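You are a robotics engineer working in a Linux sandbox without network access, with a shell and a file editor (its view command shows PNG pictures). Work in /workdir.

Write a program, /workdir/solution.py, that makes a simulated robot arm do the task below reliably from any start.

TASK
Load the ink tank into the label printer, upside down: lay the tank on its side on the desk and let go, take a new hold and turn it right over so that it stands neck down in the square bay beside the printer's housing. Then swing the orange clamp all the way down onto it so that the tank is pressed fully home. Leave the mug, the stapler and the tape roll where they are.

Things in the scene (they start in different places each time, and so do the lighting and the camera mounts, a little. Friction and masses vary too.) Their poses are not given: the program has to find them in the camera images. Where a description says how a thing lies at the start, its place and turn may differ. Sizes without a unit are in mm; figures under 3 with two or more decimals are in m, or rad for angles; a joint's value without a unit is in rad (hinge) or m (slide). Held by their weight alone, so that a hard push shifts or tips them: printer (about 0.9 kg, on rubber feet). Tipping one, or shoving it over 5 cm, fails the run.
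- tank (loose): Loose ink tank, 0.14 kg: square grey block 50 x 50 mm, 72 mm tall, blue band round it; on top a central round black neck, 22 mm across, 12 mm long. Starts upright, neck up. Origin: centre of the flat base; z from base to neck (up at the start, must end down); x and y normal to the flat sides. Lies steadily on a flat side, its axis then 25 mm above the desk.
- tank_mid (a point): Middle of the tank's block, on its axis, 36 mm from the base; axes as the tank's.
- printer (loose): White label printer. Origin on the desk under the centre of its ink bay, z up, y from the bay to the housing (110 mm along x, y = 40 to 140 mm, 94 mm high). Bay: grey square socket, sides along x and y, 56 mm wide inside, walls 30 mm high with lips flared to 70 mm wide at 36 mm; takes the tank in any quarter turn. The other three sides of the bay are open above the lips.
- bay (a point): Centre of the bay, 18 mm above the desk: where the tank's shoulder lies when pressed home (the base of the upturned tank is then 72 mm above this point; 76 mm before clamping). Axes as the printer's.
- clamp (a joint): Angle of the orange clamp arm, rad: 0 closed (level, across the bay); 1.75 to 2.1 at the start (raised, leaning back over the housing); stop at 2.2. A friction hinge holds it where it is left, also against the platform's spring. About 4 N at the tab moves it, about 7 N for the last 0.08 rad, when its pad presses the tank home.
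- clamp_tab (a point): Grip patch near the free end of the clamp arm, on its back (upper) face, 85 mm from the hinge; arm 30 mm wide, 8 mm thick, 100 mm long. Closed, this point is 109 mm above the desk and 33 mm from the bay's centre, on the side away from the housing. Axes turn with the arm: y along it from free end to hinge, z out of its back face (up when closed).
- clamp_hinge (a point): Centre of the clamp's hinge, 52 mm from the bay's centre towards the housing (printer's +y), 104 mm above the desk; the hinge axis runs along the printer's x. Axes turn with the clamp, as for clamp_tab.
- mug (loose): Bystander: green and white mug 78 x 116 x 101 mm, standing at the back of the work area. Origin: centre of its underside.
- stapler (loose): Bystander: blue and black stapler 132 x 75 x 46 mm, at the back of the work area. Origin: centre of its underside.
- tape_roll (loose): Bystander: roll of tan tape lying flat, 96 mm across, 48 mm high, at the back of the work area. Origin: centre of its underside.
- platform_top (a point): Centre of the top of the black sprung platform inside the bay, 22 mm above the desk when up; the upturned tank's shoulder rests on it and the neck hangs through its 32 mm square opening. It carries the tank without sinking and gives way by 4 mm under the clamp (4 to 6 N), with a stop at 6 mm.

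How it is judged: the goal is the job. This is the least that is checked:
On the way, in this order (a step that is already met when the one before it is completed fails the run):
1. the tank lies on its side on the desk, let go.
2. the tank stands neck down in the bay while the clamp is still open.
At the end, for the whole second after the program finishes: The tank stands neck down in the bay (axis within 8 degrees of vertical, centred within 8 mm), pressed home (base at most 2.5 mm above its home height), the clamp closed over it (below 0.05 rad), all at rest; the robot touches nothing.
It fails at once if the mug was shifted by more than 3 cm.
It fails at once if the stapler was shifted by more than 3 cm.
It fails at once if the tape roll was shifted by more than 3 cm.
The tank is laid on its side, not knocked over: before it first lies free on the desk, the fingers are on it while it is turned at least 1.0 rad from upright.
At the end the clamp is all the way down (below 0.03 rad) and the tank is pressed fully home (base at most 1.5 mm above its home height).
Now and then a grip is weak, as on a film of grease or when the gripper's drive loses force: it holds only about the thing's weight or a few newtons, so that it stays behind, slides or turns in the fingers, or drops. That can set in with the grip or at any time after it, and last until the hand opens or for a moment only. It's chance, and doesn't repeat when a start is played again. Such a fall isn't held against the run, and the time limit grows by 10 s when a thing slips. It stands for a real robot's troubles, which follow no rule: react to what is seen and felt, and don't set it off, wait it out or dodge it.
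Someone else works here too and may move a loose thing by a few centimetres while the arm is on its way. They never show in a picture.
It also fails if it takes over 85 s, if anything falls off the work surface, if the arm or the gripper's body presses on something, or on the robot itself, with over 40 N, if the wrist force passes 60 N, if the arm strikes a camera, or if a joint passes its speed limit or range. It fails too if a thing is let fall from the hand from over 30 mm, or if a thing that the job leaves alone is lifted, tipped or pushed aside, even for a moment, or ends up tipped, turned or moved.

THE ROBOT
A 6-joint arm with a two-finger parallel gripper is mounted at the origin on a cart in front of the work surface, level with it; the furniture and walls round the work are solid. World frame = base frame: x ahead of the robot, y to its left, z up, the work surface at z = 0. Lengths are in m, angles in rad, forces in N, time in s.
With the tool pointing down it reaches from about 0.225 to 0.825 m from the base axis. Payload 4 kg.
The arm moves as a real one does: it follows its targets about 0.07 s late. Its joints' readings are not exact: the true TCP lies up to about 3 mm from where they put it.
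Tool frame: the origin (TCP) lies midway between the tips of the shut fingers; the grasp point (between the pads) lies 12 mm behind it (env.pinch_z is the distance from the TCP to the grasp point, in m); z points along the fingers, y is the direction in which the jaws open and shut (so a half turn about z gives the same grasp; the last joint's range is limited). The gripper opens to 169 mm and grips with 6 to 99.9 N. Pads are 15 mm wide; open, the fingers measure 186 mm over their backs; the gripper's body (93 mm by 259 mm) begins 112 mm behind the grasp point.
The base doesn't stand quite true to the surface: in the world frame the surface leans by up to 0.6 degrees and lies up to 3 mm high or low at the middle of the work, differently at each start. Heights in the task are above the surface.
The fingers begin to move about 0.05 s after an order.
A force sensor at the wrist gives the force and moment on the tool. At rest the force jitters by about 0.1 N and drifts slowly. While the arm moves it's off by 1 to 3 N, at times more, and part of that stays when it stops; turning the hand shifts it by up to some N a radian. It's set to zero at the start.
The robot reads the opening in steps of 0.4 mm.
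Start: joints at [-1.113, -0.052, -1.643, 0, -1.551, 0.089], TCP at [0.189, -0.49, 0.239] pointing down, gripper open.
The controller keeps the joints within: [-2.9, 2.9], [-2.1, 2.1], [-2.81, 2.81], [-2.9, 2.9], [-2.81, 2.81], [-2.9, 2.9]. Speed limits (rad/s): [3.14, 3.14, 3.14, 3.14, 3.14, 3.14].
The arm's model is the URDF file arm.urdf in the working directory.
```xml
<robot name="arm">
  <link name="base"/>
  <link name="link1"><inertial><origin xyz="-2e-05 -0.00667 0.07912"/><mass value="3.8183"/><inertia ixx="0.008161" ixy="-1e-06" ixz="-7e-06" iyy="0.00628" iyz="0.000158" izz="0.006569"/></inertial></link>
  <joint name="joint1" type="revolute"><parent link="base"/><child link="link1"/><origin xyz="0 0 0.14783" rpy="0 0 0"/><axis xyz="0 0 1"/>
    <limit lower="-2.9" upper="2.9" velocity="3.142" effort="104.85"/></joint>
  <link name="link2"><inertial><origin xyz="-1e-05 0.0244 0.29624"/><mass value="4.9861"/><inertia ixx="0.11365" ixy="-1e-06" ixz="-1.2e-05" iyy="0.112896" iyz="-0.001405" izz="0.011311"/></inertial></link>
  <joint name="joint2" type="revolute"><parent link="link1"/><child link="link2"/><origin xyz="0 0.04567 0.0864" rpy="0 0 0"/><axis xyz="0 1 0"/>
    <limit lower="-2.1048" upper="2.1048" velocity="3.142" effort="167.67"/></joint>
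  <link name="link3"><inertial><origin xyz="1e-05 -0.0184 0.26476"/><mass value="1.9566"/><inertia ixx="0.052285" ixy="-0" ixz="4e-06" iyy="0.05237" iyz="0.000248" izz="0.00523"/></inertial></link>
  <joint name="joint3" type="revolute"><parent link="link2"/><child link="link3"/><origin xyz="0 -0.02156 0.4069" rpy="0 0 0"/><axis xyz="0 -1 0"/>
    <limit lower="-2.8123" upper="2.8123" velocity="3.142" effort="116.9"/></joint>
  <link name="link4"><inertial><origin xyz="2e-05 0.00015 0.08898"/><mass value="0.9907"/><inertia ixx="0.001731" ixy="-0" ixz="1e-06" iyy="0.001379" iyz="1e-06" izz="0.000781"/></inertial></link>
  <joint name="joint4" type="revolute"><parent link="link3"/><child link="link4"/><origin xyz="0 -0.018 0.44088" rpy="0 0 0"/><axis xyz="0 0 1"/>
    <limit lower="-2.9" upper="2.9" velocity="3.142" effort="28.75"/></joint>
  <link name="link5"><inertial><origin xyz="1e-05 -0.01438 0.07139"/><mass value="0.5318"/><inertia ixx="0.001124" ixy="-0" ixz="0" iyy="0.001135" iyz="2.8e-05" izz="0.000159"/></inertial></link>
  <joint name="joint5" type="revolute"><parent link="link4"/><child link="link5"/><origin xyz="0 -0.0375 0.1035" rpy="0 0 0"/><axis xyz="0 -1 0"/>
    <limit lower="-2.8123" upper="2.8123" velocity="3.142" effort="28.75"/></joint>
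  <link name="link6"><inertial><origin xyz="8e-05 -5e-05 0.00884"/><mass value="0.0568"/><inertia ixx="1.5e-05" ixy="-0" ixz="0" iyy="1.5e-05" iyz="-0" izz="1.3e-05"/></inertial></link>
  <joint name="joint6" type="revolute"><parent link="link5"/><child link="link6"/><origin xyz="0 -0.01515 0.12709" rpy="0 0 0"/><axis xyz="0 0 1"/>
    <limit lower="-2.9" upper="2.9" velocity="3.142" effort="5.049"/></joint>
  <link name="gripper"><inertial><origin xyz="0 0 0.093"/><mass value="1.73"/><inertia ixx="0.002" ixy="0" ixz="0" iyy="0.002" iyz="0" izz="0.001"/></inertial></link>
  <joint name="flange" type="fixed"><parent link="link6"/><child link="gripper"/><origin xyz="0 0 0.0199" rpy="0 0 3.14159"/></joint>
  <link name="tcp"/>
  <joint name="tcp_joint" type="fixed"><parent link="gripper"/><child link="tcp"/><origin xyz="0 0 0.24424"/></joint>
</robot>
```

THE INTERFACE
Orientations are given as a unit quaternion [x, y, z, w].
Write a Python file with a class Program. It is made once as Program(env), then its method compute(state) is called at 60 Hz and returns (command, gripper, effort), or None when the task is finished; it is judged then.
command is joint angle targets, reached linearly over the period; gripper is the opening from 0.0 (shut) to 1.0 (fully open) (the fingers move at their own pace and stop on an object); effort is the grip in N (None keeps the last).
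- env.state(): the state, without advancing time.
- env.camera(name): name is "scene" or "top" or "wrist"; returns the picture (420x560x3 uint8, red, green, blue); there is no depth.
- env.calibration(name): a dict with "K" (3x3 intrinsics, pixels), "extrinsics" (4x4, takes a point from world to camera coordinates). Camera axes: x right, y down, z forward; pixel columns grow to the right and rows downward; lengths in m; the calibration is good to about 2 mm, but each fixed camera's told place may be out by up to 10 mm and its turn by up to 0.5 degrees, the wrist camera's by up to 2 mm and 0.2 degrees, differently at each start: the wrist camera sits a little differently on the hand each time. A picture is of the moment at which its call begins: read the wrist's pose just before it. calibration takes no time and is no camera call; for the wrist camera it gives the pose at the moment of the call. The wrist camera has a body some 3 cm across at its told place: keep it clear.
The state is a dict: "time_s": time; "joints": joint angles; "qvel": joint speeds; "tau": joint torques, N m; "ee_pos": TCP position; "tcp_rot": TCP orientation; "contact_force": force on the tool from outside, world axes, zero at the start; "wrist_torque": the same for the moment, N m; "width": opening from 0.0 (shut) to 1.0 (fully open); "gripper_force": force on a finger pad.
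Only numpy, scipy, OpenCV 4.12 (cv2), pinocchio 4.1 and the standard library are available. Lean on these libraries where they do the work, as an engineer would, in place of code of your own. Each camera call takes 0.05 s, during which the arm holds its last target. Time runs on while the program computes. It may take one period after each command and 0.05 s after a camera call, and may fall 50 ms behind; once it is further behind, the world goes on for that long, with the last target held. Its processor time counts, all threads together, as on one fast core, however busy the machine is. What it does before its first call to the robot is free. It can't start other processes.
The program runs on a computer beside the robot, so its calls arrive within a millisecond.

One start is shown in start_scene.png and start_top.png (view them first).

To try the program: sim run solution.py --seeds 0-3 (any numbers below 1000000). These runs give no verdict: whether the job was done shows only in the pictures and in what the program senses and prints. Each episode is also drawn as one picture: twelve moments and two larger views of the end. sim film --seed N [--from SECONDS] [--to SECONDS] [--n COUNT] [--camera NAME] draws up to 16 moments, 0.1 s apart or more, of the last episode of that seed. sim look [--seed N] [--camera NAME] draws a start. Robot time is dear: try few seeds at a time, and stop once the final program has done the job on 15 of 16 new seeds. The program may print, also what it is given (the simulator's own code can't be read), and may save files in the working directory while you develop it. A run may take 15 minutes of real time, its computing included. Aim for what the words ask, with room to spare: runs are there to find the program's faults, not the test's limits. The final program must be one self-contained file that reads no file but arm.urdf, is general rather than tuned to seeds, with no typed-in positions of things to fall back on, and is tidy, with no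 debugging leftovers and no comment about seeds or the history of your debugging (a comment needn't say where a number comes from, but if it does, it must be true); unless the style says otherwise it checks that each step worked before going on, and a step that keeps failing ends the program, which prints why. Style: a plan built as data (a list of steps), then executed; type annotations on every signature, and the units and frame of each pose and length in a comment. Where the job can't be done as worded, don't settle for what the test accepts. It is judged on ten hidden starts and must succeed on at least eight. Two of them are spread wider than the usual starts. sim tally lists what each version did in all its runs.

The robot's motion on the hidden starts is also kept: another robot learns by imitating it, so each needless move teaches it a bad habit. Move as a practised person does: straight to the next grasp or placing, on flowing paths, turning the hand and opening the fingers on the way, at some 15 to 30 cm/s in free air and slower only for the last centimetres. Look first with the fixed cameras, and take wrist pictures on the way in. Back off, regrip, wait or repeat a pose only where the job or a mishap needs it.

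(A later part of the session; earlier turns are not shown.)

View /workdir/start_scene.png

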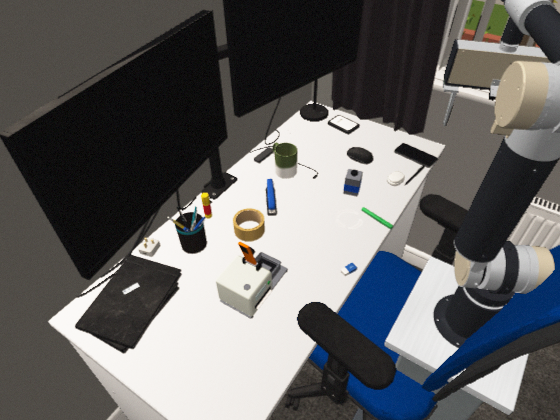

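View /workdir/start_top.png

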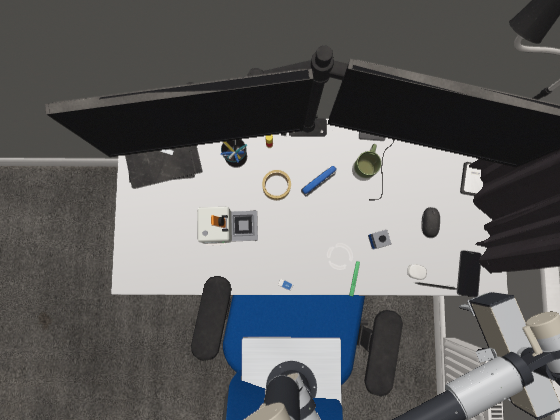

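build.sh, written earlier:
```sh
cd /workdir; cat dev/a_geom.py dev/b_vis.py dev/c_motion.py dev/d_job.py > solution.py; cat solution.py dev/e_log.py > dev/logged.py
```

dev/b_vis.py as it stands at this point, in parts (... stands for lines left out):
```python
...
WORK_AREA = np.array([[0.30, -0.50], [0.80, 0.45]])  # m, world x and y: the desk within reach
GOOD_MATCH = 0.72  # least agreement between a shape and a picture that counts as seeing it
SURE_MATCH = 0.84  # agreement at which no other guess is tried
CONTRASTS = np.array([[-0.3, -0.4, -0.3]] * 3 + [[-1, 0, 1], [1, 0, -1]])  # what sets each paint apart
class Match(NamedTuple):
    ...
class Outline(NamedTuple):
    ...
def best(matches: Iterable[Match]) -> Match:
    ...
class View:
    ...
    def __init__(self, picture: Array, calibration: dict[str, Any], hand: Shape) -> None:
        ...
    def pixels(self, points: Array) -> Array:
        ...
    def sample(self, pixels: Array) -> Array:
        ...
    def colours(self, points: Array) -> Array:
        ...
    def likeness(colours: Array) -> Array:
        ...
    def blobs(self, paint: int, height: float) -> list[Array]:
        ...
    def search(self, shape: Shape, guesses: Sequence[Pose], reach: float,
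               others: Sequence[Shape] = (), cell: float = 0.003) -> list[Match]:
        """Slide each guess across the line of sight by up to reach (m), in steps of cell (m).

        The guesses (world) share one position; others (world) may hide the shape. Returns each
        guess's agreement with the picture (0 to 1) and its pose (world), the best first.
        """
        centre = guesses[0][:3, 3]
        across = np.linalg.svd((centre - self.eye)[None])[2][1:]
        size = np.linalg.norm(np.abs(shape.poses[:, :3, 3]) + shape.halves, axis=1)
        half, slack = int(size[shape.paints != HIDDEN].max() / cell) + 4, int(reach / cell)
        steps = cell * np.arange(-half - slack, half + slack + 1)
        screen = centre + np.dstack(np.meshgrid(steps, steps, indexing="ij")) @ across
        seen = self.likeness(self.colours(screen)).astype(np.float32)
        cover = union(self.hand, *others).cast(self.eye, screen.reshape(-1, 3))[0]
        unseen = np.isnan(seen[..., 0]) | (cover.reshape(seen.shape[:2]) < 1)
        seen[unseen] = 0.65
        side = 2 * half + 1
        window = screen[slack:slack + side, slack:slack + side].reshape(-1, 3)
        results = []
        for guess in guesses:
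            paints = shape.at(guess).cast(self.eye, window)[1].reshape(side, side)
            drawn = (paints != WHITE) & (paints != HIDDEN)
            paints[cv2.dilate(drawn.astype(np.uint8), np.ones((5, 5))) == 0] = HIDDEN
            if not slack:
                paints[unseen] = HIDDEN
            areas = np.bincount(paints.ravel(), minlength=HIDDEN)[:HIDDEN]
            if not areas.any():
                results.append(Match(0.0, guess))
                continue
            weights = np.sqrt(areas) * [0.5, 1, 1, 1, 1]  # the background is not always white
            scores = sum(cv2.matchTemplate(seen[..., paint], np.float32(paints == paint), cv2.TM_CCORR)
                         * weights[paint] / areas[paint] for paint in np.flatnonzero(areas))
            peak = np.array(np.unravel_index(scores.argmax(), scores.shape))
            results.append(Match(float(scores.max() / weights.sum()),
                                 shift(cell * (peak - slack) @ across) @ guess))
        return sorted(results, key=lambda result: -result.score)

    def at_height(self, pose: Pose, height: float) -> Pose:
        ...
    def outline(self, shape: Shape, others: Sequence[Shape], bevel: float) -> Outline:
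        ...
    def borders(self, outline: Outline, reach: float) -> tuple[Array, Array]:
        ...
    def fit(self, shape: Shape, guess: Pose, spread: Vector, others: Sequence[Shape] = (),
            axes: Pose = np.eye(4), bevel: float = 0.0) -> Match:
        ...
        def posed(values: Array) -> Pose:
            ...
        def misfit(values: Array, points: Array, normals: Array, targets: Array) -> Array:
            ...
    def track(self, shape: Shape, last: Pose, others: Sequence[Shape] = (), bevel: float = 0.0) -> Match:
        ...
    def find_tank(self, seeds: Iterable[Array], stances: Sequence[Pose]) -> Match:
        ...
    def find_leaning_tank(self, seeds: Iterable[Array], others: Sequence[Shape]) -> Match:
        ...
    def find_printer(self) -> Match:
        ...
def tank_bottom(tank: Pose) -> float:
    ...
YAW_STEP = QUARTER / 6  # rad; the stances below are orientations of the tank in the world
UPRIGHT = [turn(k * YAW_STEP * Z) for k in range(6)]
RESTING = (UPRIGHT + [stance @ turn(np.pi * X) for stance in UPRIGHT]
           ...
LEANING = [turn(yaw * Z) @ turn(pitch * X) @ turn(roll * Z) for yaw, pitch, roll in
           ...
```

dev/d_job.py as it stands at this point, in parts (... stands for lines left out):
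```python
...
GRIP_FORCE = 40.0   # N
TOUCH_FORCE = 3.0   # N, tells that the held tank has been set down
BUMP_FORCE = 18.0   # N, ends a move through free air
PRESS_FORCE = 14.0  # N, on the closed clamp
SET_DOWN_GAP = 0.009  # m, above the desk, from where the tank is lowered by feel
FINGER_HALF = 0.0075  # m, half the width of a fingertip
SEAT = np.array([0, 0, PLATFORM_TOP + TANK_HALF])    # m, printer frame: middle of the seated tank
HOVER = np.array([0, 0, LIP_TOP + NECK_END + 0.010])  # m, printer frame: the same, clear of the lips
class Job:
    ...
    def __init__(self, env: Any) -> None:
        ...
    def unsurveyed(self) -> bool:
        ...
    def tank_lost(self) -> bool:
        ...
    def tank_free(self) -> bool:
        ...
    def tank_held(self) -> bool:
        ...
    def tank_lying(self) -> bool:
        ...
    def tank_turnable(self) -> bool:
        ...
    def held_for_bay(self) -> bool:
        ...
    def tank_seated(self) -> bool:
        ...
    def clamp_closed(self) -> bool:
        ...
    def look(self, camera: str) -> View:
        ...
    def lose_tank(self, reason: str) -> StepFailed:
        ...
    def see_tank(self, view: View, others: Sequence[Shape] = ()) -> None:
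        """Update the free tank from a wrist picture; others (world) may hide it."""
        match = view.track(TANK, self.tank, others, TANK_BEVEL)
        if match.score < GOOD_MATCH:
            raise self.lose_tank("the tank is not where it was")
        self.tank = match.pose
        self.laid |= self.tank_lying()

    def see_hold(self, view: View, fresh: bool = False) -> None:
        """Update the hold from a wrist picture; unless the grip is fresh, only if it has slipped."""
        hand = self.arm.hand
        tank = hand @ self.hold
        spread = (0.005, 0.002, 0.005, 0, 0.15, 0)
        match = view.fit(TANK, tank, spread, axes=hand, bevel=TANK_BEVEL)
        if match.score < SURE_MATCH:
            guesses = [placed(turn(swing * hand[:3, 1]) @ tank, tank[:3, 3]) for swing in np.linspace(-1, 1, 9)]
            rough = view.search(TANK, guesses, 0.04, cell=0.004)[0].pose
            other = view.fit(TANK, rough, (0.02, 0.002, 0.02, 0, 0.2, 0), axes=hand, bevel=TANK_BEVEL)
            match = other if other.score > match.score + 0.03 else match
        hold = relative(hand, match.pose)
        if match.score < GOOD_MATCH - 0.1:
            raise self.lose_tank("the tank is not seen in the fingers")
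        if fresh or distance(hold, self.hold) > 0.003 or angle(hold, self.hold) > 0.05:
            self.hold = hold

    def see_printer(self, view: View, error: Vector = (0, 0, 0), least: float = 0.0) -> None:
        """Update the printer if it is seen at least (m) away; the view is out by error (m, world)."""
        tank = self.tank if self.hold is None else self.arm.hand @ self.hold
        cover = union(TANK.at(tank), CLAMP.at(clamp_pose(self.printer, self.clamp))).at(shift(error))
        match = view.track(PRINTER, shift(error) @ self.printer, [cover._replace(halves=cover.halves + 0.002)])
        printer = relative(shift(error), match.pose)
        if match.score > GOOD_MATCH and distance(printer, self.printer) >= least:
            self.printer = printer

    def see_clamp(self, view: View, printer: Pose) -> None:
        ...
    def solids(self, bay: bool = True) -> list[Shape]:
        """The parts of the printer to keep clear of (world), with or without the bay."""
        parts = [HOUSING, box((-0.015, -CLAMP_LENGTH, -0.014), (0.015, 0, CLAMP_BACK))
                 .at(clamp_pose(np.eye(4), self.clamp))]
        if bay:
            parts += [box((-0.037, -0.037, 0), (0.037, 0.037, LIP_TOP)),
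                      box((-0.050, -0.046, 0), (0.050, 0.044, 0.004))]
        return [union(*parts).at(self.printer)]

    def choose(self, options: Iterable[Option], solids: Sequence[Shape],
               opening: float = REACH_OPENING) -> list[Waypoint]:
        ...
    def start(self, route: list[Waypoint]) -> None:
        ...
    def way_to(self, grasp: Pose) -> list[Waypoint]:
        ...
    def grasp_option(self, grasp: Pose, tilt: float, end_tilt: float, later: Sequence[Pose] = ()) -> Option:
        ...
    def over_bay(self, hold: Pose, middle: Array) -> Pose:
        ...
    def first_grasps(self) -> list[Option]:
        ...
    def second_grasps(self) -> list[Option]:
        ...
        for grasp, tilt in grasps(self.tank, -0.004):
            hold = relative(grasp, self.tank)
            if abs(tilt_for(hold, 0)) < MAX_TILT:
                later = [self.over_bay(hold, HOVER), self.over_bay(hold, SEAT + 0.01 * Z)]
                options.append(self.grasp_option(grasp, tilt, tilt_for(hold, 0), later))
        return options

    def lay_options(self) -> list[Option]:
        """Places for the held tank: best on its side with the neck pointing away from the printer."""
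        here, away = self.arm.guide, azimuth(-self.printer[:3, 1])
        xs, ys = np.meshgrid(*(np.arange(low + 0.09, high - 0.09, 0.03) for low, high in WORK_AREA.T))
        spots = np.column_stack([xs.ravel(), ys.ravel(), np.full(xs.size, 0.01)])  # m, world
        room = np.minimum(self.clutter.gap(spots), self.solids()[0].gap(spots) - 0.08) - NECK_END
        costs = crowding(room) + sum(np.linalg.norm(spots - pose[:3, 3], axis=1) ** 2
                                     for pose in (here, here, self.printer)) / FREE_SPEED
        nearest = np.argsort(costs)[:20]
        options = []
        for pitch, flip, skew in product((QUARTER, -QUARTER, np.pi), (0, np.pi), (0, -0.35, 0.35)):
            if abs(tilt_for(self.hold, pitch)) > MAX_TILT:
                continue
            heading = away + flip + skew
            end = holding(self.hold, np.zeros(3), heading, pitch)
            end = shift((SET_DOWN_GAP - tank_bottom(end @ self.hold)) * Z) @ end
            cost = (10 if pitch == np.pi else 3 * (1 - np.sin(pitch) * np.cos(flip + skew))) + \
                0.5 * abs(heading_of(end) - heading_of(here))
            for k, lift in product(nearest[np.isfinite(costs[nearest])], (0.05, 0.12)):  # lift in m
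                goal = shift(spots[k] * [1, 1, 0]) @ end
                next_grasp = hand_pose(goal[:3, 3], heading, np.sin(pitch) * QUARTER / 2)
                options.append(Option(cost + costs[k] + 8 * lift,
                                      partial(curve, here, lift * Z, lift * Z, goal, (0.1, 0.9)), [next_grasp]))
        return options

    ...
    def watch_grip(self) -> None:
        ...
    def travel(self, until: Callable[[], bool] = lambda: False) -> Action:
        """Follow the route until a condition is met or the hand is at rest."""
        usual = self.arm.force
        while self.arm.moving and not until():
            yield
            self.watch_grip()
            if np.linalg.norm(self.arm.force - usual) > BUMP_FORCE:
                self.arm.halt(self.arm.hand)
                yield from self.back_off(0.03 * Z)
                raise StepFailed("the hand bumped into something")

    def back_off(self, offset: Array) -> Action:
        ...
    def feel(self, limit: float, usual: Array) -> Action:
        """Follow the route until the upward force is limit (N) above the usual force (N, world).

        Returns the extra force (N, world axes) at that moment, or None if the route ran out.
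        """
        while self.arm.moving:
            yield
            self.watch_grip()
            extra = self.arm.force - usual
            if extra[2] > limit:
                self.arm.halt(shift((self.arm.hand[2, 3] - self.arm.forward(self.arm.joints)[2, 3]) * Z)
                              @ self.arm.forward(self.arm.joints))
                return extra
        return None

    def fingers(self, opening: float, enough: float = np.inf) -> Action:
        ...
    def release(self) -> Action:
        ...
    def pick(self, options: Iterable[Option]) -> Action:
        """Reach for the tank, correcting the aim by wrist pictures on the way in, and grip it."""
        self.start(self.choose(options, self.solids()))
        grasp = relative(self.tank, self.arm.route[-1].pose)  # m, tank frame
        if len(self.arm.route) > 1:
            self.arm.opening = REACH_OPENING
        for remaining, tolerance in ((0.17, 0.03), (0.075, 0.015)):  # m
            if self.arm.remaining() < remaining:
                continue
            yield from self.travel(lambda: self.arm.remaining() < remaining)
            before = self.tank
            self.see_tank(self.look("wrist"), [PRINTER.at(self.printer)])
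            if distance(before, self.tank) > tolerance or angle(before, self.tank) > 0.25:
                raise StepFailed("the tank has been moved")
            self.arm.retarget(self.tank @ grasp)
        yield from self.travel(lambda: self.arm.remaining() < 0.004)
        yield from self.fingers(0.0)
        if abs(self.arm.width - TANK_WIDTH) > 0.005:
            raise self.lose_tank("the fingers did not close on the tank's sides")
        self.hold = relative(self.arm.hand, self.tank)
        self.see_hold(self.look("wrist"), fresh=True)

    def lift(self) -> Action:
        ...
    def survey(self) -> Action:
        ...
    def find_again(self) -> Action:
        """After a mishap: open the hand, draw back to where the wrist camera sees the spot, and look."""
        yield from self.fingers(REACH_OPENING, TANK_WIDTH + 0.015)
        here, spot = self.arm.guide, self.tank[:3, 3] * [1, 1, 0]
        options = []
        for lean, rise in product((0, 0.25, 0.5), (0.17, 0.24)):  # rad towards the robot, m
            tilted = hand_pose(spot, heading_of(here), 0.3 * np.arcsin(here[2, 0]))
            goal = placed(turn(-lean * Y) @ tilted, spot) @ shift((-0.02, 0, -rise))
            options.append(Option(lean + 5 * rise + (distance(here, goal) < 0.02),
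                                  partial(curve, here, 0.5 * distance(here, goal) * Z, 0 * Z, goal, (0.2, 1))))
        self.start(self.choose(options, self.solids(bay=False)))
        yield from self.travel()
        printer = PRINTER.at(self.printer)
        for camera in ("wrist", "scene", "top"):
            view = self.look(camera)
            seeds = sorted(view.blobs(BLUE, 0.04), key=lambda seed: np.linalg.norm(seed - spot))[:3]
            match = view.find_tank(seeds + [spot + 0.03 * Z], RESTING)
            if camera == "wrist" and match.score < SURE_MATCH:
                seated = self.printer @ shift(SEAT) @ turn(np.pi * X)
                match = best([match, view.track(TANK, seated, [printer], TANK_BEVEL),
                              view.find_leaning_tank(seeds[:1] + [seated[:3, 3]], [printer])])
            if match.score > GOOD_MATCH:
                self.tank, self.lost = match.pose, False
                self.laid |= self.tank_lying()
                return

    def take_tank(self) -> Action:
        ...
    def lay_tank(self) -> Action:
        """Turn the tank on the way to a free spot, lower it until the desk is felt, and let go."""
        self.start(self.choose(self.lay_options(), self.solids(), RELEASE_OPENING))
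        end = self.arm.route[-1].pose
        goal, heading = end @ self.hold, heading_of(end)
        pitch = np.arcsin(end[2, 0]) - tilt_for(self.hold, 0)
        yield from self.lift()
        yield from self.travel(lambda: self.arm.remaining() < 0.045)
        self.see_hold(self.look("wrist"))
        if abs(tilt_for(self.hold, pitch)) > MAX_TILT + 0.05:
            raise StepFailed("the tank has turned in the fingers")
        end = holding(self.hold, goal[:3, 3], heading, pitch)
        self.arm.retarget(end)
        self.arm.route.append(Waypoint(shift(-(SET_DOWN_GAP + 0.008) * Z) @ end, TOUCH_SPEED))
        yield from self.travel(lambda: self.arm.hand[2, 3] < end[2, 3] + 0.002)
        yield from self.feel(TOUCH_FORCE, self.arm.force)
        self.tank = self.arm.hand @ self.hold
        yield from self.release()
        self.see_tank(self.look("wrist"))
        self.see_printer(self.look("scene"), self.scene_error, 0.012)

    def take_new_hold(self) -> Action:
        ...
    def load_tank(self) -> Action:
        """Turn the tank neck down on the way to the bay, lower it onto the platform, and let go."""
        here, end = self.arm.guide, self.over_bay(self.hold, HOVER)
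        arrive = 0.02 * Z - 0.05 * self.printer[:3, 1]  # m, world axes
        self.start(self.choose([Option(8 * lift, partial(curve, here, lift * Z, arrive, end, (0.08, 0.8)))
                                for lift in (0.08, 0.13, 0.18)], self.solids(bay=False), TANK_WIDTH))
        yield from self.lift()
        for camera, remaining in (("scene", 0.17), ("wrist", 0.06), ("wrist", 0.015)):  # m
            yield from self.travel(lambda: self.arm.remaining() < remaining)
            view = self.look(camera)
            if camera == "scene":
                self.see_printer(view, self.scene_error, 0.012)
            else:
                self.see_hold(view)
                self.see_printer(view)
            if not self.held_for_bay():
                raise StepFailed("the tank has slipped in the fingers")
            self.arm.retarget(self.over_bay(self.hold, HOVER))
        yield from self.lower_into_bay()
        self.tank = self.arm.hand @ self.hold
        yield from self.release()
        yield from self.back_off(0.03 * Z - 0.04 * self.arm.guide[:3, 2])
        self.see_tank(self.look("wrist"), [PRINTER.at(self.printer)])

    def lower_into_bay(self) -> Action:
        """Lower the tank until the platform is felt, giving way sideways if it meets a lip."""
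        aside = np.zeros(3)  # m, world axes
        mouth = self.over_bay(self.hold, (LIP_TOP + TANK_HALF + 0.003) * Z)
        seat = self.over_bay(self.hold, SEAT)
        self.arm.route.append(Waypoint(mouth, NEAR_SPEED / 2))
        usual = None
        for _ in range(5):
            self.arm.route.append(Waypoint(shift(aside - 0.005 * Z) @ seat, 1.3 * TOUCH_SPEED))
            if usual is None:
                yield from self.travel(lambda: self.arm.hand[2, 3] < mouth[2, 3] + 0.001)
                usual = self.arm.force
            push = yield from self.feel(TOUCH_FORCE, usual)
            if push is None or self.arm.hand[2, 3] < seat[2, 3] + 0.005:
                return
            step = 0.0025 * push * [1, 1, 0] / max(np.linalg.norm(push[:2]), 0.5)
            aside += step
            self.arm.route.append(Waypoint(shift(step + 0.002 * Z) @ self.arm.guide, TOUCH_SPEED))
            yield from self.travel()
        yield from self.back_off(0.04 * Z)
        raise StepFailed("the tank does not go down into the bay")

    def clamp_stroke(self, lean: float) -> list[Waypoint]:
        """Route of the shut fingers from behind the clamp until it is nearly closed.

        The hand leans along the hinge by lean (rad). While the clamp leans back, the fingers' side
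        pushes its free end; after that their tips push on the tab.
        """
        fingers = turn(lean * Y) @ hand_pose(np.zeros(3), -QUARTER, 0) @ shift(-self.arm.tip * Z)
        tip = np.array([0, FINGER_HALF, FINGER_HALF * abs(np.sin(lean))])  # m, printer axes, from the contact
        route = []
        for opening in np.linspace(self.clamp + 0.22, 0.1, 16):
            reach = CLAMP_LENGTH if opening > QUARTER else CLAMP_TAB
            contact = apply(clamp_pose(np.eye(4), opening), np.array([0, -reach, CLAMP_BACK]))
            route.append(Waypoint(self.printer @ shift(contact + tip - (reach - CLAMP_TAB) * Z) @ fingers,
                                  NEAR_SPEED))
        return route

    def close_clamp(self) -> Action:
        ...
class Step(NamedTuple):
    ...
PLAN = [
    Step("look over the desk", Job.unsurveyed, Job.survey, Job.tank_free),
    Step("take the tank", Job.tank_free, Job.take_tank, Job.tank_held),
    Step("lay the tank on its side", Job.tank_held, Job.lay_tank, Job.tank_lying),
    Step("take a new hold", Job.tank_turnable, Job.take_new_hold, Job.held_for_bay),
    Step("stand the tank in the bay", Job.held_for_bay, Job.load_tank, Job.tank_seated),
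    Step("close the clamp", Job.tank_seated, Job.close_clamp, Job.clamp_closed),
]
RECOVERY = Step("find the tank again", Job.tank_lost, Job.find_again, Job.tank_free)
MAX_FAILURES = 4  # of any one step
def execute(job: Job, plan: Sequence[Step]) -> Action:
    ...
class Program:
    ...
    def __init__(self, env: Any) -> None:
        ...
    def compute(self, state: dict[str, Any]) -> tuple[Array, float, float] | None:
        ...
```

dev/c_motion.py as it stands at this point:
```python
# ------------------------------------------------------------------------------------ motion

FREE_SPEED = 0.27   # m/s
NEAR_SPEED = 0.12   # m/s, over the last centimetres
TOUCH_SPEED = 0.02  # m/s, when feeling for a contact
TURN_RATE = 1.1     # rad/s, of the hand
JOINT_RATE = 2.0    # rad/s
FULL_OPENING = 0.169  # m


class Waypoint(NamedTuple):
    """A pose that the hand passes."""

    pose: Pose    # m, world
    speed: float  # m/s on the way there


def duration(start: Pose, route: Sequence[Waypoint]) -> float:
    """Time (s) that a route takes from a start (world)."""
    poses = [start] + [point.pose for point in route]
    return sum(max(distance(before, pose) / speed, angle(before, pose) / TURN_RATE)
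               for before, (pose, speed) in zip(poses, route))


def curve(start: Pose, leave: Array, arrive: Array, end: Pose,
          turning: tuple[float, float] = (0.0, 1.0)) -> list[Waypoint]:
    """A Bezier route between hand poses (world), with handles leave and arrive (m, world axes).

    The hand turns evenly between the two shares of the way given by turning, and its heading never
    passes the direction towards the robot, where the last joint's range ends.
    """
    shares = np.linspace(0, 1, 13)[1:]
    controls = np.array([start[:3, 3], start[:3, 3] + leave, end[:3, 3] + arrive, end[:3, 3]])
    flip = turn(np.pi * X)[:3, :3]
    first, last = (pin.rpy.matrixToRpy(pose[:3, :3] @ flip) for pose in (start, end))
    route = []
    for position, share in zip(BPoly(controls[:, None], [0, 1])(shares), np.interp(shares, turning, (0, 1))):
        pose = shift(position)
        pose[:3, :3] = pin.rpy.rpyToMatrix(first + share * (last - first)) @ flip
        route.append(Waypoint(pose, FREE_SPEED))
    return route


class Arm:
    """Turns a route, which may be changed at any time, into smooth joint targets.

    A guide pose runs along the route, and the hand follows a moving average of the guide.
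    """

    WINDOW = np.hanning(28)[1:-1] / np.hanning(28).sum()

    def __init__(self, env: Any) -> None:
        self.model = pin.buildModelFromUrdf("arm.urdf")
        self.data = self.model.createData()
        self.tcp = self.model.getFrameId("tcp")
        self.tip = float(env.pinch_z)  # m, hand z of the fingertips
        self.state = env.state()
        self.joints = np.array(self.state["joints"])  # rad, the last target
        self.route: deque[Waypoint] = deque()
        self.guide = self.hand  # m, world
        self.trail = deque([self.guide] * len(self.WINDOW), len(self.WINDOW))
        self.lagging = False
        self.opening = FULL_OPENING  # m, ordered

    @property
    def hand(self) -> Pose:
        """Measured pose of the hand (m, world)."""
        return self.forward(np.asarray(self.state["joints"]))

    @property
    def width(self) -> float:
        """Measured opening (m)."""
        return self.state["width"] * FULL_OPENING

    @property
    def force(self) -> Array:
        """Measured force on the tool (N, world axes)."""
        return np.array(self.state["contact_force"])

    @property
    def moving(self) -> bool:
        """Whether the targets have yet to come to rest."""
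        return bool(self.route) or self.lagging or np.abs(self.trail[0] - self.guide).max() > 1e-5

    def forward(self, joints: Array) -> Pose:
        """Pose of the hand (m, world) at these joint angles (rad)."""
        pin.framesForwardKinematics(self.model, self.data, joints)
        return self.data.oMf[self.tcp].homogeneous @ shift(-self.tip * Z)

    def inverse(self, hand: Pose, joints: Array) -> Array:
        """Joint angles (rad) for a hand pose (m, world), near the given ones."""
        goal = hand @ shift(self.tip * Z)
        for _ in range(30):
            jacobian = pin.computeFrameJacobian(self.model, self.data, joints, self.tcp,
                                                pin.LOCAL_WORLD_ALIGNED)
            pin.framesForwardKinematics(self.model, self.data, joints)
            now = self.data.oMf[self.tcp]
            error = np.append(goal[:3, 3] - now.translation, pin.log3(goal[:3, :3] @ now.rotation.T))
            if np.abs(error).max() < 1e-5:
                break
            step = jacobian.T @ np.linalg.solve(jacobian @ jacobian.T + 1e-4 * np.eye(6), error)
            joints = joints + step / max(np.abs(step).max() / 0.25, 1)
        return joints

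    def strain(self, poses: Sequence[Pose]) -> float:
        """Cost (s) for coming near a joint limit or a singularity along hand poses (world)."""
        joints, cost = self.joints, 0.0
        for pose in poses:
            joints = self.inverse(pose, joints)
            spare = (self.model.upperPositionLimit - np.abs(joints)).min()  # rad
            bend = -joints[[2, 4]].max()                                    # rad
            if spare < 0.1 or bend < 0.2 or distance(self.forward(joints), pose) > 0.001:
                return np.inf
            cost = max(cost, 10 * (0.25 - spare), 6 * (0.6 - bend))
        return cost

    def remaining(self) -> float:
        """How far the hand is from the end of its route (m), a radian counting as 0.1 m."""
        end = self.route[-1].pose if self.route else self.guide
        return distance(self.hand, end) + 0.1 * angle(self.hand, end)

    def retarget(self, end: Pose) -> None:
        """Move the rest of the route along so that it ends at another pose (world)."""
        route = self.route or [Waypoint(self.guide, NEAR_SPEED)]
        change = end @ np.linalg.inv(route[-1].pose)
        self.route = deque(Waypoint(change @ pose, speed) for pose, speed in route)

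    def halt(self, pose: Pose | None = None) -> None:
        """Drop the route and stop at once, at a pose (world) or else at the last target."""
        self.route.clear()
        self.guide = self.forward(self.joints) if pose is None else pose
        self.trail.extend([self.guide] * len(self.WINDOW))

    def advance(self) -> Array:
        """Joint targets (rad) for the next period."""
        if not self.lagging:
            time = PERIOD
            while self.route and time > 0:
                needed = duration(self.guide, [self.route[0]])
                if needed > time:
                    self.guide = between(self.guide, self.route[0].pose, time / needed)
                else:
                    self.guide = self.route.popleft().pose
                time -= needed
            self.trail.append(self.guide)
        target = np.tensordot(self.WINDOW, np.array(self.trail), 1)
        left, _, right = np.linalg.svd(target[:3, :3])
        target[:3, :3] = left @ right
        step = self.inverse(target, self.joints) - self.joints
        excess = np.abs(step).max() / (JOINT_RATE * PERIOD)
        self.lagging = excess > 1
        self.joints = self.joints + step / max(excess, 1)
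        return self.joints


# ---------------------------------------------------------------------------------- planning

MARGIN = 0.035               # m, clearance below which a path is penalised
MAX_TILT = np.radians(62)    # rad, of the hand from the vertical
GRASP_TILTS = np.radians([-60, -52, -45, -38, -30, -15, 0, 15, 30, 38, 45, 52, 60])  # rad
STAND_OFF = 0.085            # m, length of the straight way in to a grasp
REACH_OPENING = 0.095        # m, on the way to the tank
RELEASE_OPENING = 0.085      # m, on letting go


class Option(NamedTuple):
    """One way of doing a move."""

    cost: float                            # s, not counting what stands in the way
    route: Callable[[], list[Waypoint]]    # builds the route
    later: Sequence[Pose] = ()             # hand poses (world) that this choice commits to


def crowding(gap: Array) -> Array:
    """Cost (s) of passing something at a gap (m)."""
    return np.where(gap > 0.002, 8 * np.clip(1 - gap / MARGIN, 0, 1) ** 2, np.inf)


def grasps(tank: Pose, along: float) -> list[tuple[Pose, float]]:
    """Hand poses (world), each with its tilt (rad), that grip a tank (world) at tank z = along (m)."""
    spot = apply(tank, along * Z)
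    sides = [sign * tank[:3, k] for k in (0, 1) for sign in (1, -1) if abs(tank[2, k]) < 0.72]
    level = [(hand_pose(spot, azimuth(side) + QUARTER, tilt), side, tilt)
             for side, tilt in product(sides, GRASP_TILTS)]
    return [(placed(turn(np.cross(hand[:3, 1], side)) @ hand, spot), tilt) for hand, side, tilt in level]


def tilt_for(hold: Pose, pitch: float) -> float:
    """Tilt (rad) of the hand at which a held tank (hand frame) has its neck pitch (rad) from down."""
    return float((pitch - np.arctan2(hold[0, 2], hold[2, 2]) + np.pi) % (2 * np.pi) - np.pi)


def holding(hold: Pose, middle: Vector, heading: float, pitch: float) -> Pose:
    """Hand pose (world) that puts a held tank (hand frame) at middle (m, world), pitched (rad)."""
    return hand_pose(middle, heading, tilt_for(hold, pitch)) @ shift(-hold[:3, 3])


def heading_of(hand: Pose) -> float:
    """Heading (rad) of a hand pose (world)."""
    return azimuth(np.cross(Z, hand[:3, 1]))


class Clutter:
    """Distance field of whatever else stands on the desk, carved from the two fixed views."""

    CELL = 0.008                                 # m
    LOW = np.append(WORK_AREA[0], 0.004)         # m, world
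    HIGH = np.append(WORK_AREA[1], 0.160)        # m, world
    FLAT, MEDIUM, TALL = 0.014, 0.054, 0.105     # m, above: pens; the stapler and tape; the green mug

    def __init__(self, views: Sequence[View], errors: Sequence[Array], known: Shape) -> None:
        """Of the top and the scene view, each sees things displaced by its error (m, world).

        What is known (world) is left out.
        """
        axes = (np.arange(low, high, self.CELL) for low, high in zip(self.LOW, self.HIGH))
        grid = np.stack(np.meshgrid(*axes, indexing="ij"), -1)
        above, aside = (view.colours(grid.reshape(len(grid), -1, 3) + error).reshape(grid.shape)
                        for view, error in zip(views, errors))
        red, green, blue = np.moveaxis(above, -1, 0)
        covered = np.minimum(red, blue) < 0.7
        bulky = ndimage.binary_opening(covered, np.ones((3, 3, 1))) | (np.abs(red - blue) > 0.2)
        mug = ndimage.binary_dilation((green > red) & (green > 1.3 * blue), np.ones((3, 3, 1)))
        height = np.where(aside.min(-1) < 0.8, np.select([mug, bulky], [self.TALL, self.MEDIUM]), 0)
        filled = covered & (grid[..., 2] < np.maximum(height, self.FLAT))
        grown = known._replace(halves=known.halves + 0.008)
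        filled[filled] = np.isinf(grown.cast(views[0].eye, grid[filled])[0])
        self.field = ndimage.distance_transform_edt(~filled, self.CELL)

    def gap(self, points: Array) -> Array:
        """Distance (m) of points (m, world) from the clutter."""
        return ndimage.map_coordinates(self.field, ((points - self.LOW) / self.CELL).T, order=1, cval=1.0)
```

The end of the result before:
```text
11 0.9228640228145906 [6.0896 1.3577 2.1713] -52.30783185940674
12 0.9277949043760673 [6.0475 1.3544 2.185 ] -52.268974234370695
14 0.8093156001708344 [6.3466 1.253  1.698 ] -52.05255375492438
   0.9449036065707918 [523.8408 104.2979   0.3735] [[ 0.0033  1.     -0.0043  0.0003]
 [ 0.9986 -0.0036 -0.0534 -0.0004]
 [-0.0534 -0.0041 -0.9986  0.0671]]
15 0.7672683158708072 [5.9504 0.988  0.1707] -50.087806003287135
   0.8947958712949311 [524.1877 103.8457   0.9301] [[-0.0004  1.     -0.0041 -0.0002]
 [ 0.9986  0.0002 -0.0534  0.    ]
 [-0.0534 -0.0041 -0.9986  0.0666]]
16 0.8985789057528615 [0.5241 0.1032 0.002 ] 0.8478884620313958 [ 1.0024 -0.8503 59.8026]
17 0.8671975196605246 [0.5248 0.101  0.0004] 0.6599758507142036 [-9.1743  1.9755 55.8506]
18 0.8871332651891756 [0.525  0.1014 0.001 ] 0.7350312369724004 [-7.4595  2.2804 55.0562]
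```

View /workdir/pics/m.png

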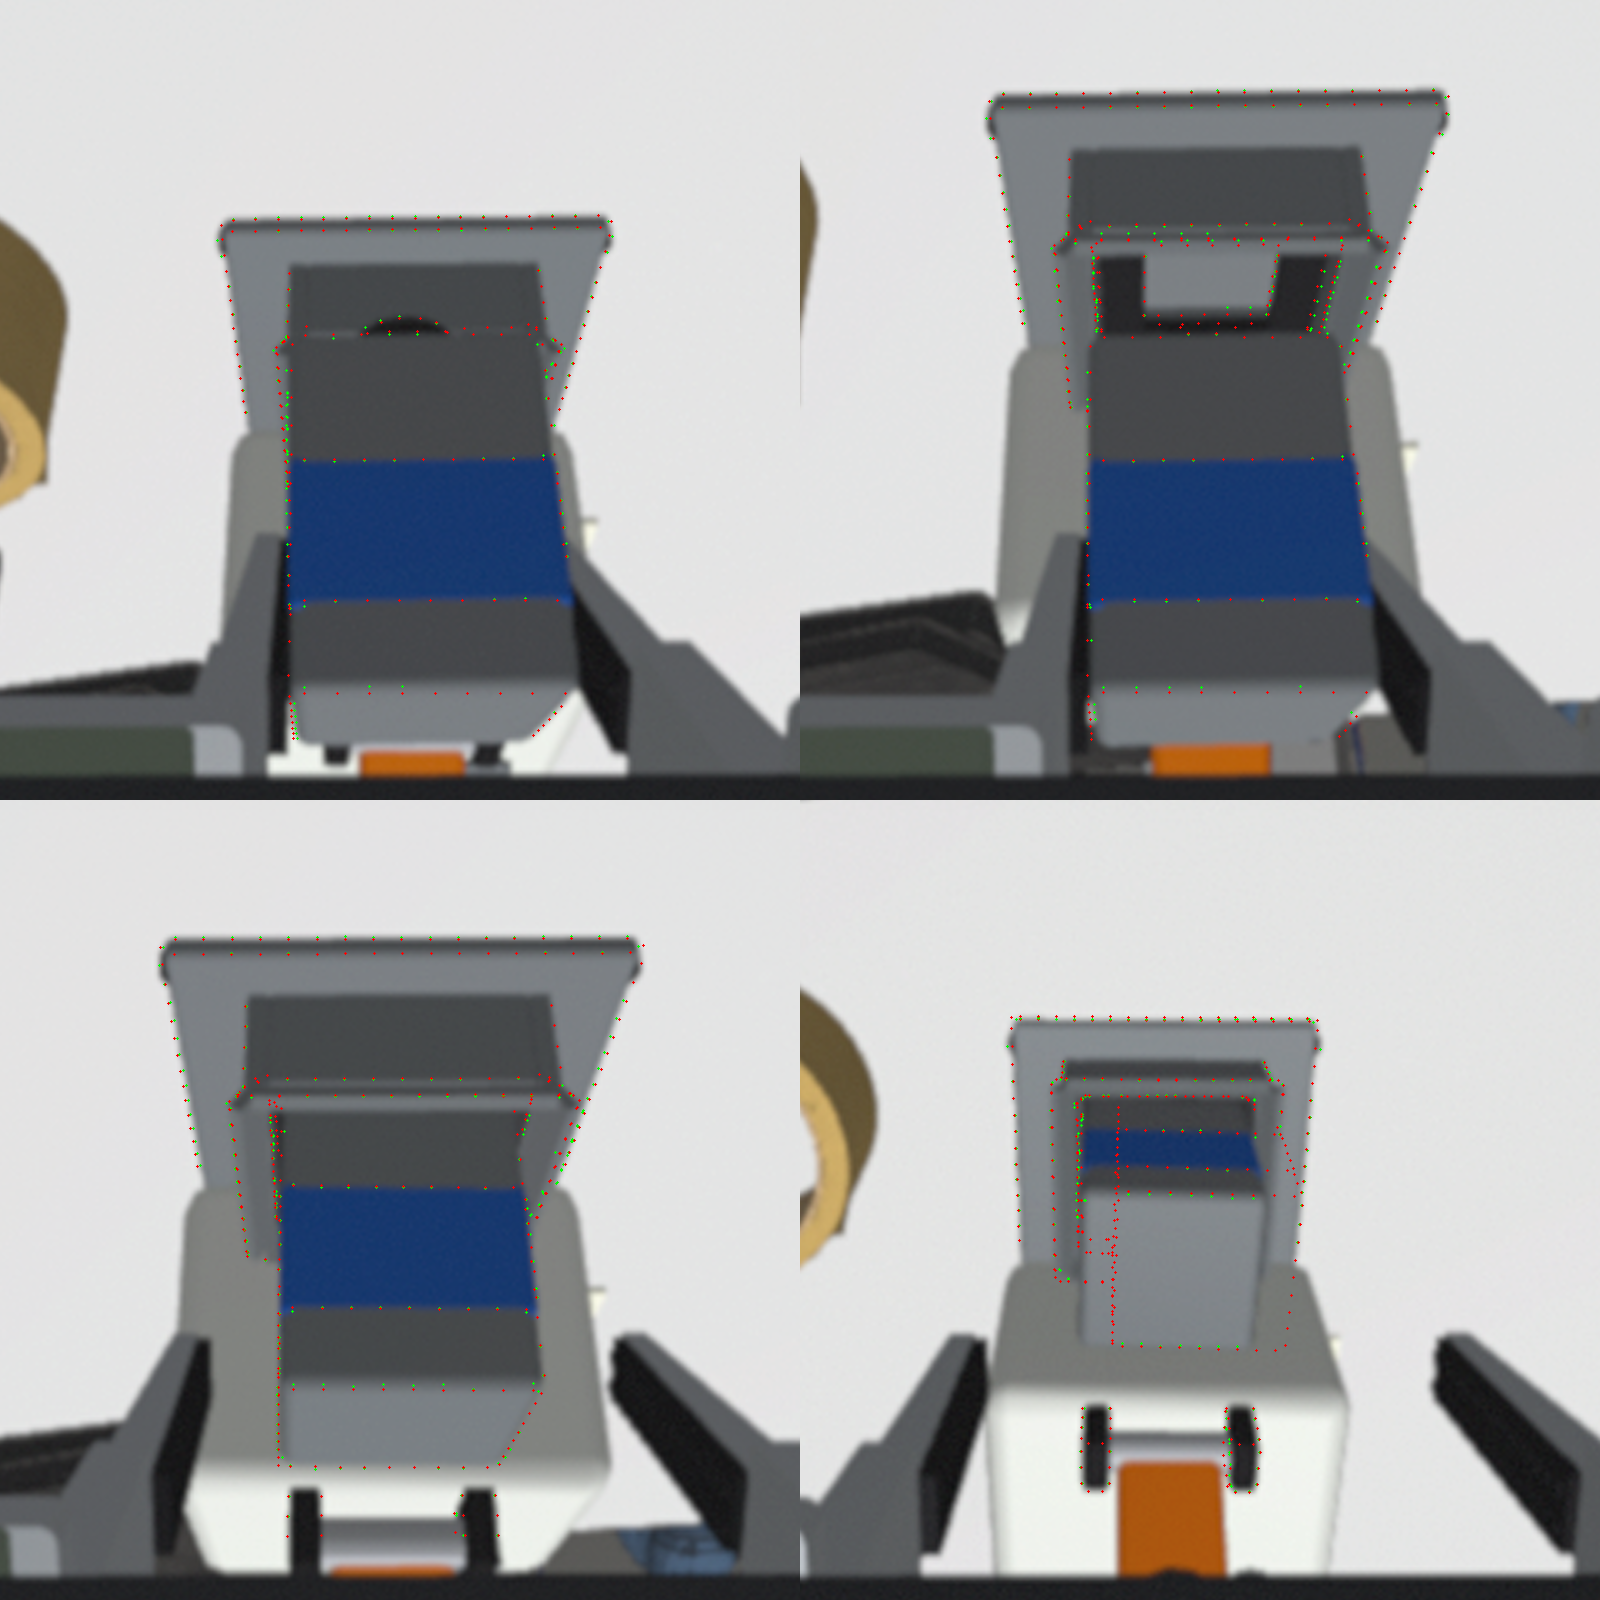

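```bash
cd /workdir; cat > dev/ed.py <<'E'
def ed(f,*pairs):
    f='/workdir/dev/'+f;s=open(f).read()
    for a,b in pairs:
        if isinstance(a,tuple): i=s.index(a[0]);s=s[:i]+b+s[s.index(a[1],i):]
        else: assert a in s,a;s=s.replace(a,b)
    open(f,'w').write(s)
E
cd dev; python - <<'E'
from ed import ed
ed('b_vis.py',("""        cover = union(self.hand, *others).cast(self.eye, screen.reshape(-1, 3))[0]
        unseen = np.isnan(seen[..., 0]) | (cover.reshape(seen.shape[:2]) < 1)
""","""        cover = union(self.hand, *others).cast(self.eye, screen.reshape(-1, 3))[0].reshape(seen.shape[:2])
        unseen = np.isnan(seen[..., 0]) | (cover < 1)
        seen[np.isfinite(cover), WHITE] = 1 - seen[np.isfinite(cover), BLUE]  # any backdrop will do
"""))
ed('d_job.py',
(("    def see_hold(","    def see_printer("),'''    def see_hold(self, view: View, fresh: bool = False) -> None:
        """Update the hold from a wrist picture; unless the grip is fresh, only if it has slipped."""
        hand, others = self.arm.hand, [PRINTER.at(self.printer)]
        fit = partial(view.fit, TANK, others=others, axes=hand, bevel=TANK_BEVEL)
        match = fit(hand @ self.hold, (0.005, 0.005, 0.005, 0, 0, 0) if fresh else (0, 0.0001, 0, 0, 0, 0))
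        if match.score < SURE_MATCH:
            guesses = [placed(turn(swing * hand[:3, 1]) @ match.pose, match.pose[:3, 3])
                       for swing in np.linspace(-1, 1, 9)]
            slipped = best(fit(rough, (0.02, 0.002, 0.02, 0, 0.15, 0)) for rough in
                           (match.pose, view.search(TANK, guesses, 0.04, others, 0.004)[0].pose))
            match = slipped if slipped.score > match.score + 0.05 else match
        if match.score < GOOD_MATCH - 0.05:
            raise self.lose_tank("the tank is not seen in the fingers")
        self.hold = relative(hand, match.pose)

'''),
("box((-0.050, -0.046, 0), (0.050, 0.044, 0.004))","box((-0.050, -0.046, 0), (0.050, 0.044, 0.008))"),
("if self.arm.remaining() < remaining:\n                continue","if self.arm.remaining() < 1.2 * remaining:\n                continue"),
("""                raise StepFailed("the hand bumped into something")""","""                self.lost = not self.tank_held()
                raise StepFailed("the hand bumped into something")"""),
("""            if extra[2] > limit:
                self.arm.halt(shift((self.arm.hand[2, 3] - self.arm.forward(self.arm.joints)[2, 3]) * Z)
                              @ self.arm.forward(self.arm.joints))
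""","""            if extra[2] > limit or np.linalg.norm(extra[:2]) > BUMP_FORCE:
                target = self.arm.forward(self.arm.joints)
                target[2, 3] = self.arm.hand[2, 3]
                self.arm.halt(target)
"""),
("        printer = PRINTER.at(self.printer)\n        for camera in (\"wrist\", \"scene\", \"top\"):\n            view = self.look(camera)\n","        for camera in (\"wrist\", \"scene\", \"top\"):\n            view = self.look(camera)\n"),
("                seated = self.printer @ shift(SEAT) @ turn(np.pi * X)\n","                self.see_printer(view)\n                printer, seated = PRINTER.at(self.printer), self.printer @ shift(SEAT) @ turn(np.pi * X)\n"),
("    def lay_options(self) -> list[Option]:","""    def lifted(self) -> Pose:
        \"\"\"Hand pose (world) from which the held tank may be swung: out of the bay, if it is near it.\"\"\"
        tank = relative(self.printer, self.arm.guide @ self.hold)
        rise = max(HOVER[2] - tank[2, 3], 0) if np.linalg.norm(tank[:2, 3]) < 0.09 else 0  # m
        return shift(rise * Z) @ self.arm.guide

    def carry(self, lift: float, arrive: Array, end: Pose, turning: tuple[float, float]) -> list[Waypoint]:
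        \"\"\"Route of the loaded hand, as for curve, leaving upwards by lift (m).\"\"\"
        start = self.lifted()
        return [Waypoint(start, NEAR_SPEED)] + curve(start, lift * Z, arrive, end, turning)

    def lay_options(self) -> list[Option]:"""),
("partial(curve, here, lift * Z, lift * Z, goal, (0.1, 0.9))","partial(self.carry, lift, lift * Z, goal, (0.1, 0.9))"),
(("        here, end = self.arm.guide, self.over_bay","        yield from self.lift()"),"""        end = self.over_bay(self.hold, HOVER)
        size = min(distance(self.lifted(), end) / 0.15, 1)
        arrive = size * (0.02 * Z - 0.05 * self.printer[:3, 1])  # m, world axes
        options = [Option(8 * lift, partial(self.carry, size * lift, arrive, end, (0.08, 0.8)))
                   for lift in (0.08, 0.13, 0.18)]  # m
        self.start(self.choose(options, self.solids(bay=False), TANK_WIDTH))
"""),
(("    def lower_into_bay(","    def clamp_stroke("),'''    def lower_into_bay(self) -> Action:
        """Lower the tank until the platform is felt.

        If it meets a lip instead, try to either side along printer y, which the camera judges worst.
        """
        side = 0.0
        for aside in (0, 0.0025, -0.0025, 0.005):  # m
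            mouth = self.over_bay(self.hold, side * aside * Y + (LIP_TOP + TANK_HALF + 0.003) * Z)
            seat = self.over_bay(self.hold, side * aside * Y + SEAT)
            self.arm.route.append(Waypoint(mouth, NEAR_SPEED / 2))
            if side:
                yield from self.travel()
            self.arm.route.append(Waypoint(shift(-0.005 * Z) @ seat, 1.3 * TOUCH_SPEED))
            yield from self.travel(lambda: self.arm.hand[2, 3] < mouth[2, 3] + 0.001)
            push = yield from self.feel(TOUCH_FORCE, self.arm.force)
            if push is None or self.arm.hand[2, 3] < seat[2, 3] + 0.005:
                return
            side = side or np.copysign(1, push @ self.printer[:3, 1])
            view = self.look("wrist")
            self.see_hold(view)
            self.see_printer(view)
            if distance(seat, self.over_bay(self.hold, SEAT)) > 0.008:
                break
        yield from self.back_off(0.04 * Z)
        yield from self.travel()
        raise StepFailed("the tank does not go down into the bay")

'''))
ed('c_motion.py',("np.radians(62)","np.radians(64)"))
E
cd ..; sh dev/build.sh; sim run dev/logged.py --seeds 0-1; for f in $(ls -tr data/r_*.txt | tail -2); do cat $f; echo; done
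```

```text
seed 0: ran (22.82 s, 1.65 s of it while the program computed)
  peaks (forces smoothed over 0.04 s; joint_speed as a share of its limit): {'wrist_N': 23.27, 'joint_speed': 0.65}
  printed:
    data/r_97241 weak grip None
     15.00 Could not close the clamp: the hand bumped into something.
     21.52 The tank is loaded and the clamp is closed.
    data/r_97241 weak grip None
seed 1: ran (34.12 s, 1.6 s of it while the program computed)
  peaks (forces smoothed over 0.04 s; joint_speed as a share of its limit): {'wrist_N': 20.91, 'joint_speed': 0.54}
  printed:
    data/r_97241 weak grip None
     16.73 Could not close the clamp: the hand bumped into something.
     27.33 Could not close the clamp: its result is not what was wanted.
     30.08 Could not close the clamp: its result is not what was wanted.
     32.82 Could not close the clamp: its result is not what was wanted.
     32.82 Giving up: this step has failed 4 times.
    data/r_97241 weak grip None
seed 0 drawn, picture: /workdir/pics/film_5_0.png
seed 1 drawn, picture: /workdir/pics/film_5_1.png
2 run
  0.10 track 32ms printer 0.88 [500.4 207.9   0. ] rpy[ 0.  -0.  12.4] d=[-1.7 -0.6  0. ]
  0.26 find_tank 112ms 0.91 [534.2 -50.8  36. ] rpy[ 0.   0.  -3.5]
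  0.33 track 65ms printer 0.74 [510.3 201.9   0. ] rpy[ 0.  -0.  13.3] d=[ 9.9 -6.   0. ]
  0.33 track 7ms tank 0.85 [544.2 -55.8  36. ] rpy[ 0.   0.  -1.5] d=[10. -5.  0.]
  0.33 see_clamp 21ms [0.8] 1.827
  0.42 choose 4ms [539. -53.  36.] head -94 tilt 38 lean 0 gaps clutter 0.050 furn 0.037 prn 0.105
  2.74 track 16ms tank 0.87 [541.3 -65.5  35.5] rpy[ 0.   0.  -2.3] d=[  2.1 -12.2  -0.5]
  3.34 track 35ms tank 0.84 [541.8 -65.6  34.6] rpy[ 0.   0.  -1.4] d=[ 0.4 -0.  -1. ]
  4.34 see_hold 8ms [0.88] [-1.6 -0.8 -1.5] g=142.0 F=39.9
  4.34 choose 12ms [419. -50.  32.] head -78 tilt -52 lean 0 gaps clutter 0.033 furn 0.044 prn 0.113
  4.72 see_hold 8ms [0.87] [-1.6 -0.8 -1.5] g=142.0 F=39.9
  6.03 see_hold 8ms [0.91] [-1.6 -0.8 -1.5] g=142.0 F=39.9
  6.67 halt 0ms [418.4 -49.7  25. ] rpy[179.7  52.  -77.8] F=[-0.7 -0.8  1.9]
  6.88 track 12ms tank 0.92 [419.6 -50.6  26.6] rpy[90.   0.3 13.2] d=[ 0.4 -0.8 -0.6]
  6.92 track 44ms printer 0.87 [510.3 201.9   0. ] rpy[ 0.  -0.  13.4] d=[-0.2 -1.1  0. ]
  6.92 choose 0ms [419. -47.  27.] head -77 tilt 38 lean 0 gaps clutter 0.044 furn 0.105 prn 0.095
  8.03 track 16ms tank 0.90 [420.9 -52.7  25.2] rpy[90.   0.3 12.9] d=[ 1.4 -2.1 -1.4]
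  9.19 see_hold 8ms [0.93] [ 5.5 -0.7  4.6] g=52.1 F=40.0
  9.19 choose 2ms [505. 205. 101.] head -78 tilt -52 lean 0 gaps clutter 0.043 furn 0.033 prn 0.026
  9.56 see_hold 8ms [0.92] [ 5.5 -0.7  4.6] g=52.1 F=40.0
 10.64 track 43ms printer 0.86 [510.2 201.9   0. ] rpy[ 0.  -0.  13.2] d=[-0.2 -1.1  0. ]
 11.07 see_hold 8ms [0.97] [ 5.5 -0.7  4.6] g=52.1 F=40.0
 11.07 track 31ms printer 0.89 [504.8 195.6  -0.9] rpy[ 0.  -0.  13.1] d=[-0.6 -9.8 -0.9]
 11.24 see_hold 8ms [0.95] [ 5.5 -0.7  4.6] g=52.1 F=40.0
 11.24 track 35ms printer 0.87 [505.1 195.5  -0.7] rpy[ 0.  -0.  13.1] d=[ 0.3 -0.1  0.2]
 12.18 halt 0ms [504.7 194.6  73.1] rpy[179.7  52.1 -77.2] F=[-0.5 -0.3  2.8]
 12.22 see_hold 4ms [0.96] [ 5.5 -0.7  4.6] g=52.1 F=40.0
 12.22 track 36ms printer 0.95 [505.5 194.8  -0.1] rpy[ 0.  -0.  13.2] d=[ 0.4 -0.7  0.6]
 13.34 halt 0ms [506.  191.9  77.2] rpy[-179.8   52.1  -76.6] F=[0.4 0.7 1.6]
 13.39 see_hold 4ms [0.94] [ 5.5 -0.7  4.6] g=52.1 F=40.0
 13.39 track 35ms printer 0.95 [505.6 194.7   0. ] rpy[ 0.  -0.  13.1] d=[ 0.1 -0.1  0.1]
 14.84 halt 0ms [504.3 197.1  65.7] rpy[179.8  52.1 -77.1] F=[ 0.2 -0.3  1.4]
 15.41 track 12ms tank 0.98 [505.8 196.2  58.4] rpy[-180.     0.2   12.9] d=[ 0.8 -1.3 -0.1]
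 15.41 choose 4ms [481. 302. 187.] head -77 tilt 0 lean 0 gaps clutter 1.000 furn 0.079 prn 0.025
 16.46 track 88ms printer 0.78 [506.1 193.5  -3.2] rpy[ 0.  -0.  12.2] d=[ 0.5 -1.2 -3.3]
 16.52 halt 0ms [490.3 250.5 261.5] rpy[179.9  12.4 -77.1] F=[  8.1 -22.2  -1.7]
 16.73 halt 0ms [489.7 248.9 263.9] rpy[179.8  12.3 -77.2] F=[ 0.5 -0.4 -1.6]
 16.73 >>> Could not close the clamp: the hand bumped into something.
 17.07 choose 0ms [504. 202. 171.] head -77 tilt -4 lean 0 gaps clutter 1.000 furn 0.090 prn 0.034
 18.20 find_tank 200ms 0.60 [524.3 199.6  48.1] rpy[180.   -0.   13.6]
 18.20 track 42ms printer 0.87 [506.3 194.8  -3.2] rpy[ 0.  -0.  12.1] d=[0.2 1.3 0.1]
 18.26 track 11ms tank 0.90 [506.3 194.2  55.2] rpy[180.   -0.   13.7] d=[ 0.  -0.6  0.3]
 19.21 find_leaning_tank 837ms 0.93 [505.9 195.8  43. ] rpy[178.7   0.7  13.3]
 19.21 choose 8ms [506. 196.  47.] head -77 tilt -15 lean 1 gaps clutter 0.079 furn 0.038 prn -0.000
 19.21 choose 8ms [506. 196.  47.] head -77 tilt -15 lean 1 gaps clutter 0.079 furn 0.038 prn -0.000
 19.86 track 12ms tank 0.95 [505.1 198.9  47.2] rpy[178.7   0.7  13. ] d=[-0.8  3.1  4.3]
 20.84 see_hold 8ms [0.92] [ 3.5 -0.5 -3.8] g=16.3 F=40.0
 20.84 choose 0ms [505. 199.  88.] head -78 tilt -16 lean 0 gaps clutter 0.095 furn 0.047 prn 0.023
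 21.26 see_hold 4ms [0.91] [ 3.5 -0.5 -3.8] g=16.3 F=40.0
 21.37 track 92ms printer 0.78 [510.9 201.7  -3.2] rpy[ 0.  -0.  13.3] d=[-0.4  9.4  0. ]
 21.42 see_hold 8ms [0.91] [ 3.5 -0.5 -3.8] g=16.3 F=40.0
 21.42 track 33ms printer 0.85 [505.8 195.7  -3. ] rpy[ 0.  -0.  13.1] d=[-0.5  1.   0.2]
 21.60 see_hold 8ms [0.94] [ 3.5 -0.5 -3.8] g=16.3 F=40.0
 21.60 track 28ms printer 0.86 [505.8 195.7  -2.9] rpy[ 0.  -0.  13.2] d=[ 0.  -0.1  0.1]
 22.88 halt 0ms [504.3 200.1  51.6] rpy[180.   16.3 -76.8] F=[0.3 0.1 1.8]
 23.48 track 11ms tank 0.97 [506.2 195.4  57.4] rpy[-180.     0.    12.4] d=[ 0.4 -0.5  3.1]
 23.48 choose 4ms [481. 303. 184.] head -77 tilt 0 lean 0 gaps clutter 1.000 furn 0.087 prn 0.025
 24.10 track 36ms printer 0.88 [505.7 194.5  -4.3] rpy[ 0.  -0.  12.6] d=[-0.1 -1.1 -1.4]
 26.58 halt 0ms [510.8 170.6 119.7] rpy[180.   -0.  -77.4] F=[-1.6  4.6 13.7]
 27.33 see_clamp 12ms [0.0] 0.900
 27.33 halt 0ms [511.2 170.1 169.6] rpy[-180.    -0.1  -77.4] F=[-0.1 -0.3  0.4]
 27.33 >>> Could not close the clamp: its result is not what was wanted.
 27.33 choose 4ms [500. 221. 190.] head -77 tilt 0 lean 0 gaps clutter 1.000 furn 0.088 prn 0.026
 27.38 track 36ms printer 0.94 [505.5 194.9  -5.1] rpy[ 0.  -0.  13.1] d=[-0.2  0.4 -0.8]
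 29.33 halt 0ms [511.3 171.  119.6] rpy[-179.9   -0.1  -76.8] F=[-5.  -1.9 19. ]
 30.08 see_clamp 12ms [0.0] 0.900
 30.08 halt 0ms [511.1 171.6 169.6] rpy[-180.    -0.   -76.8] F=[0.1 0.1 0.4]
 30.08 >>> Could not close the clamp: its result is not what was wanted.
 30.08 choose 8ms [499. 221. 189.] head -77 tilt 0 lean 0 gaps clutter 1.000 furn 0.088 prn 0.026
 30.13 track 40ms printer 0.92 [505.5 194.6  -5.5] rpy[ 0.  -0.  13.2] d=[ 0.  -0.3 -0.4]
 32.07 halt 0ms [511.4 170.6 119.6] rpy[-179.9   -0.1  -76.8] F=[-5.2 -1.7 19.5]
 32.82 see_clamp 12ms [0.0] 0.900
 32.82 halt 0ms [511.  171.6 169.6] rpy[-180.    -0.   -76.7] F=[-0.3  0.1  0.7]
 32.82 >>> Could not close the clamp: its result is not what was wanted.
 32.82 >>> Giving up: this step has failed 4 times.
```

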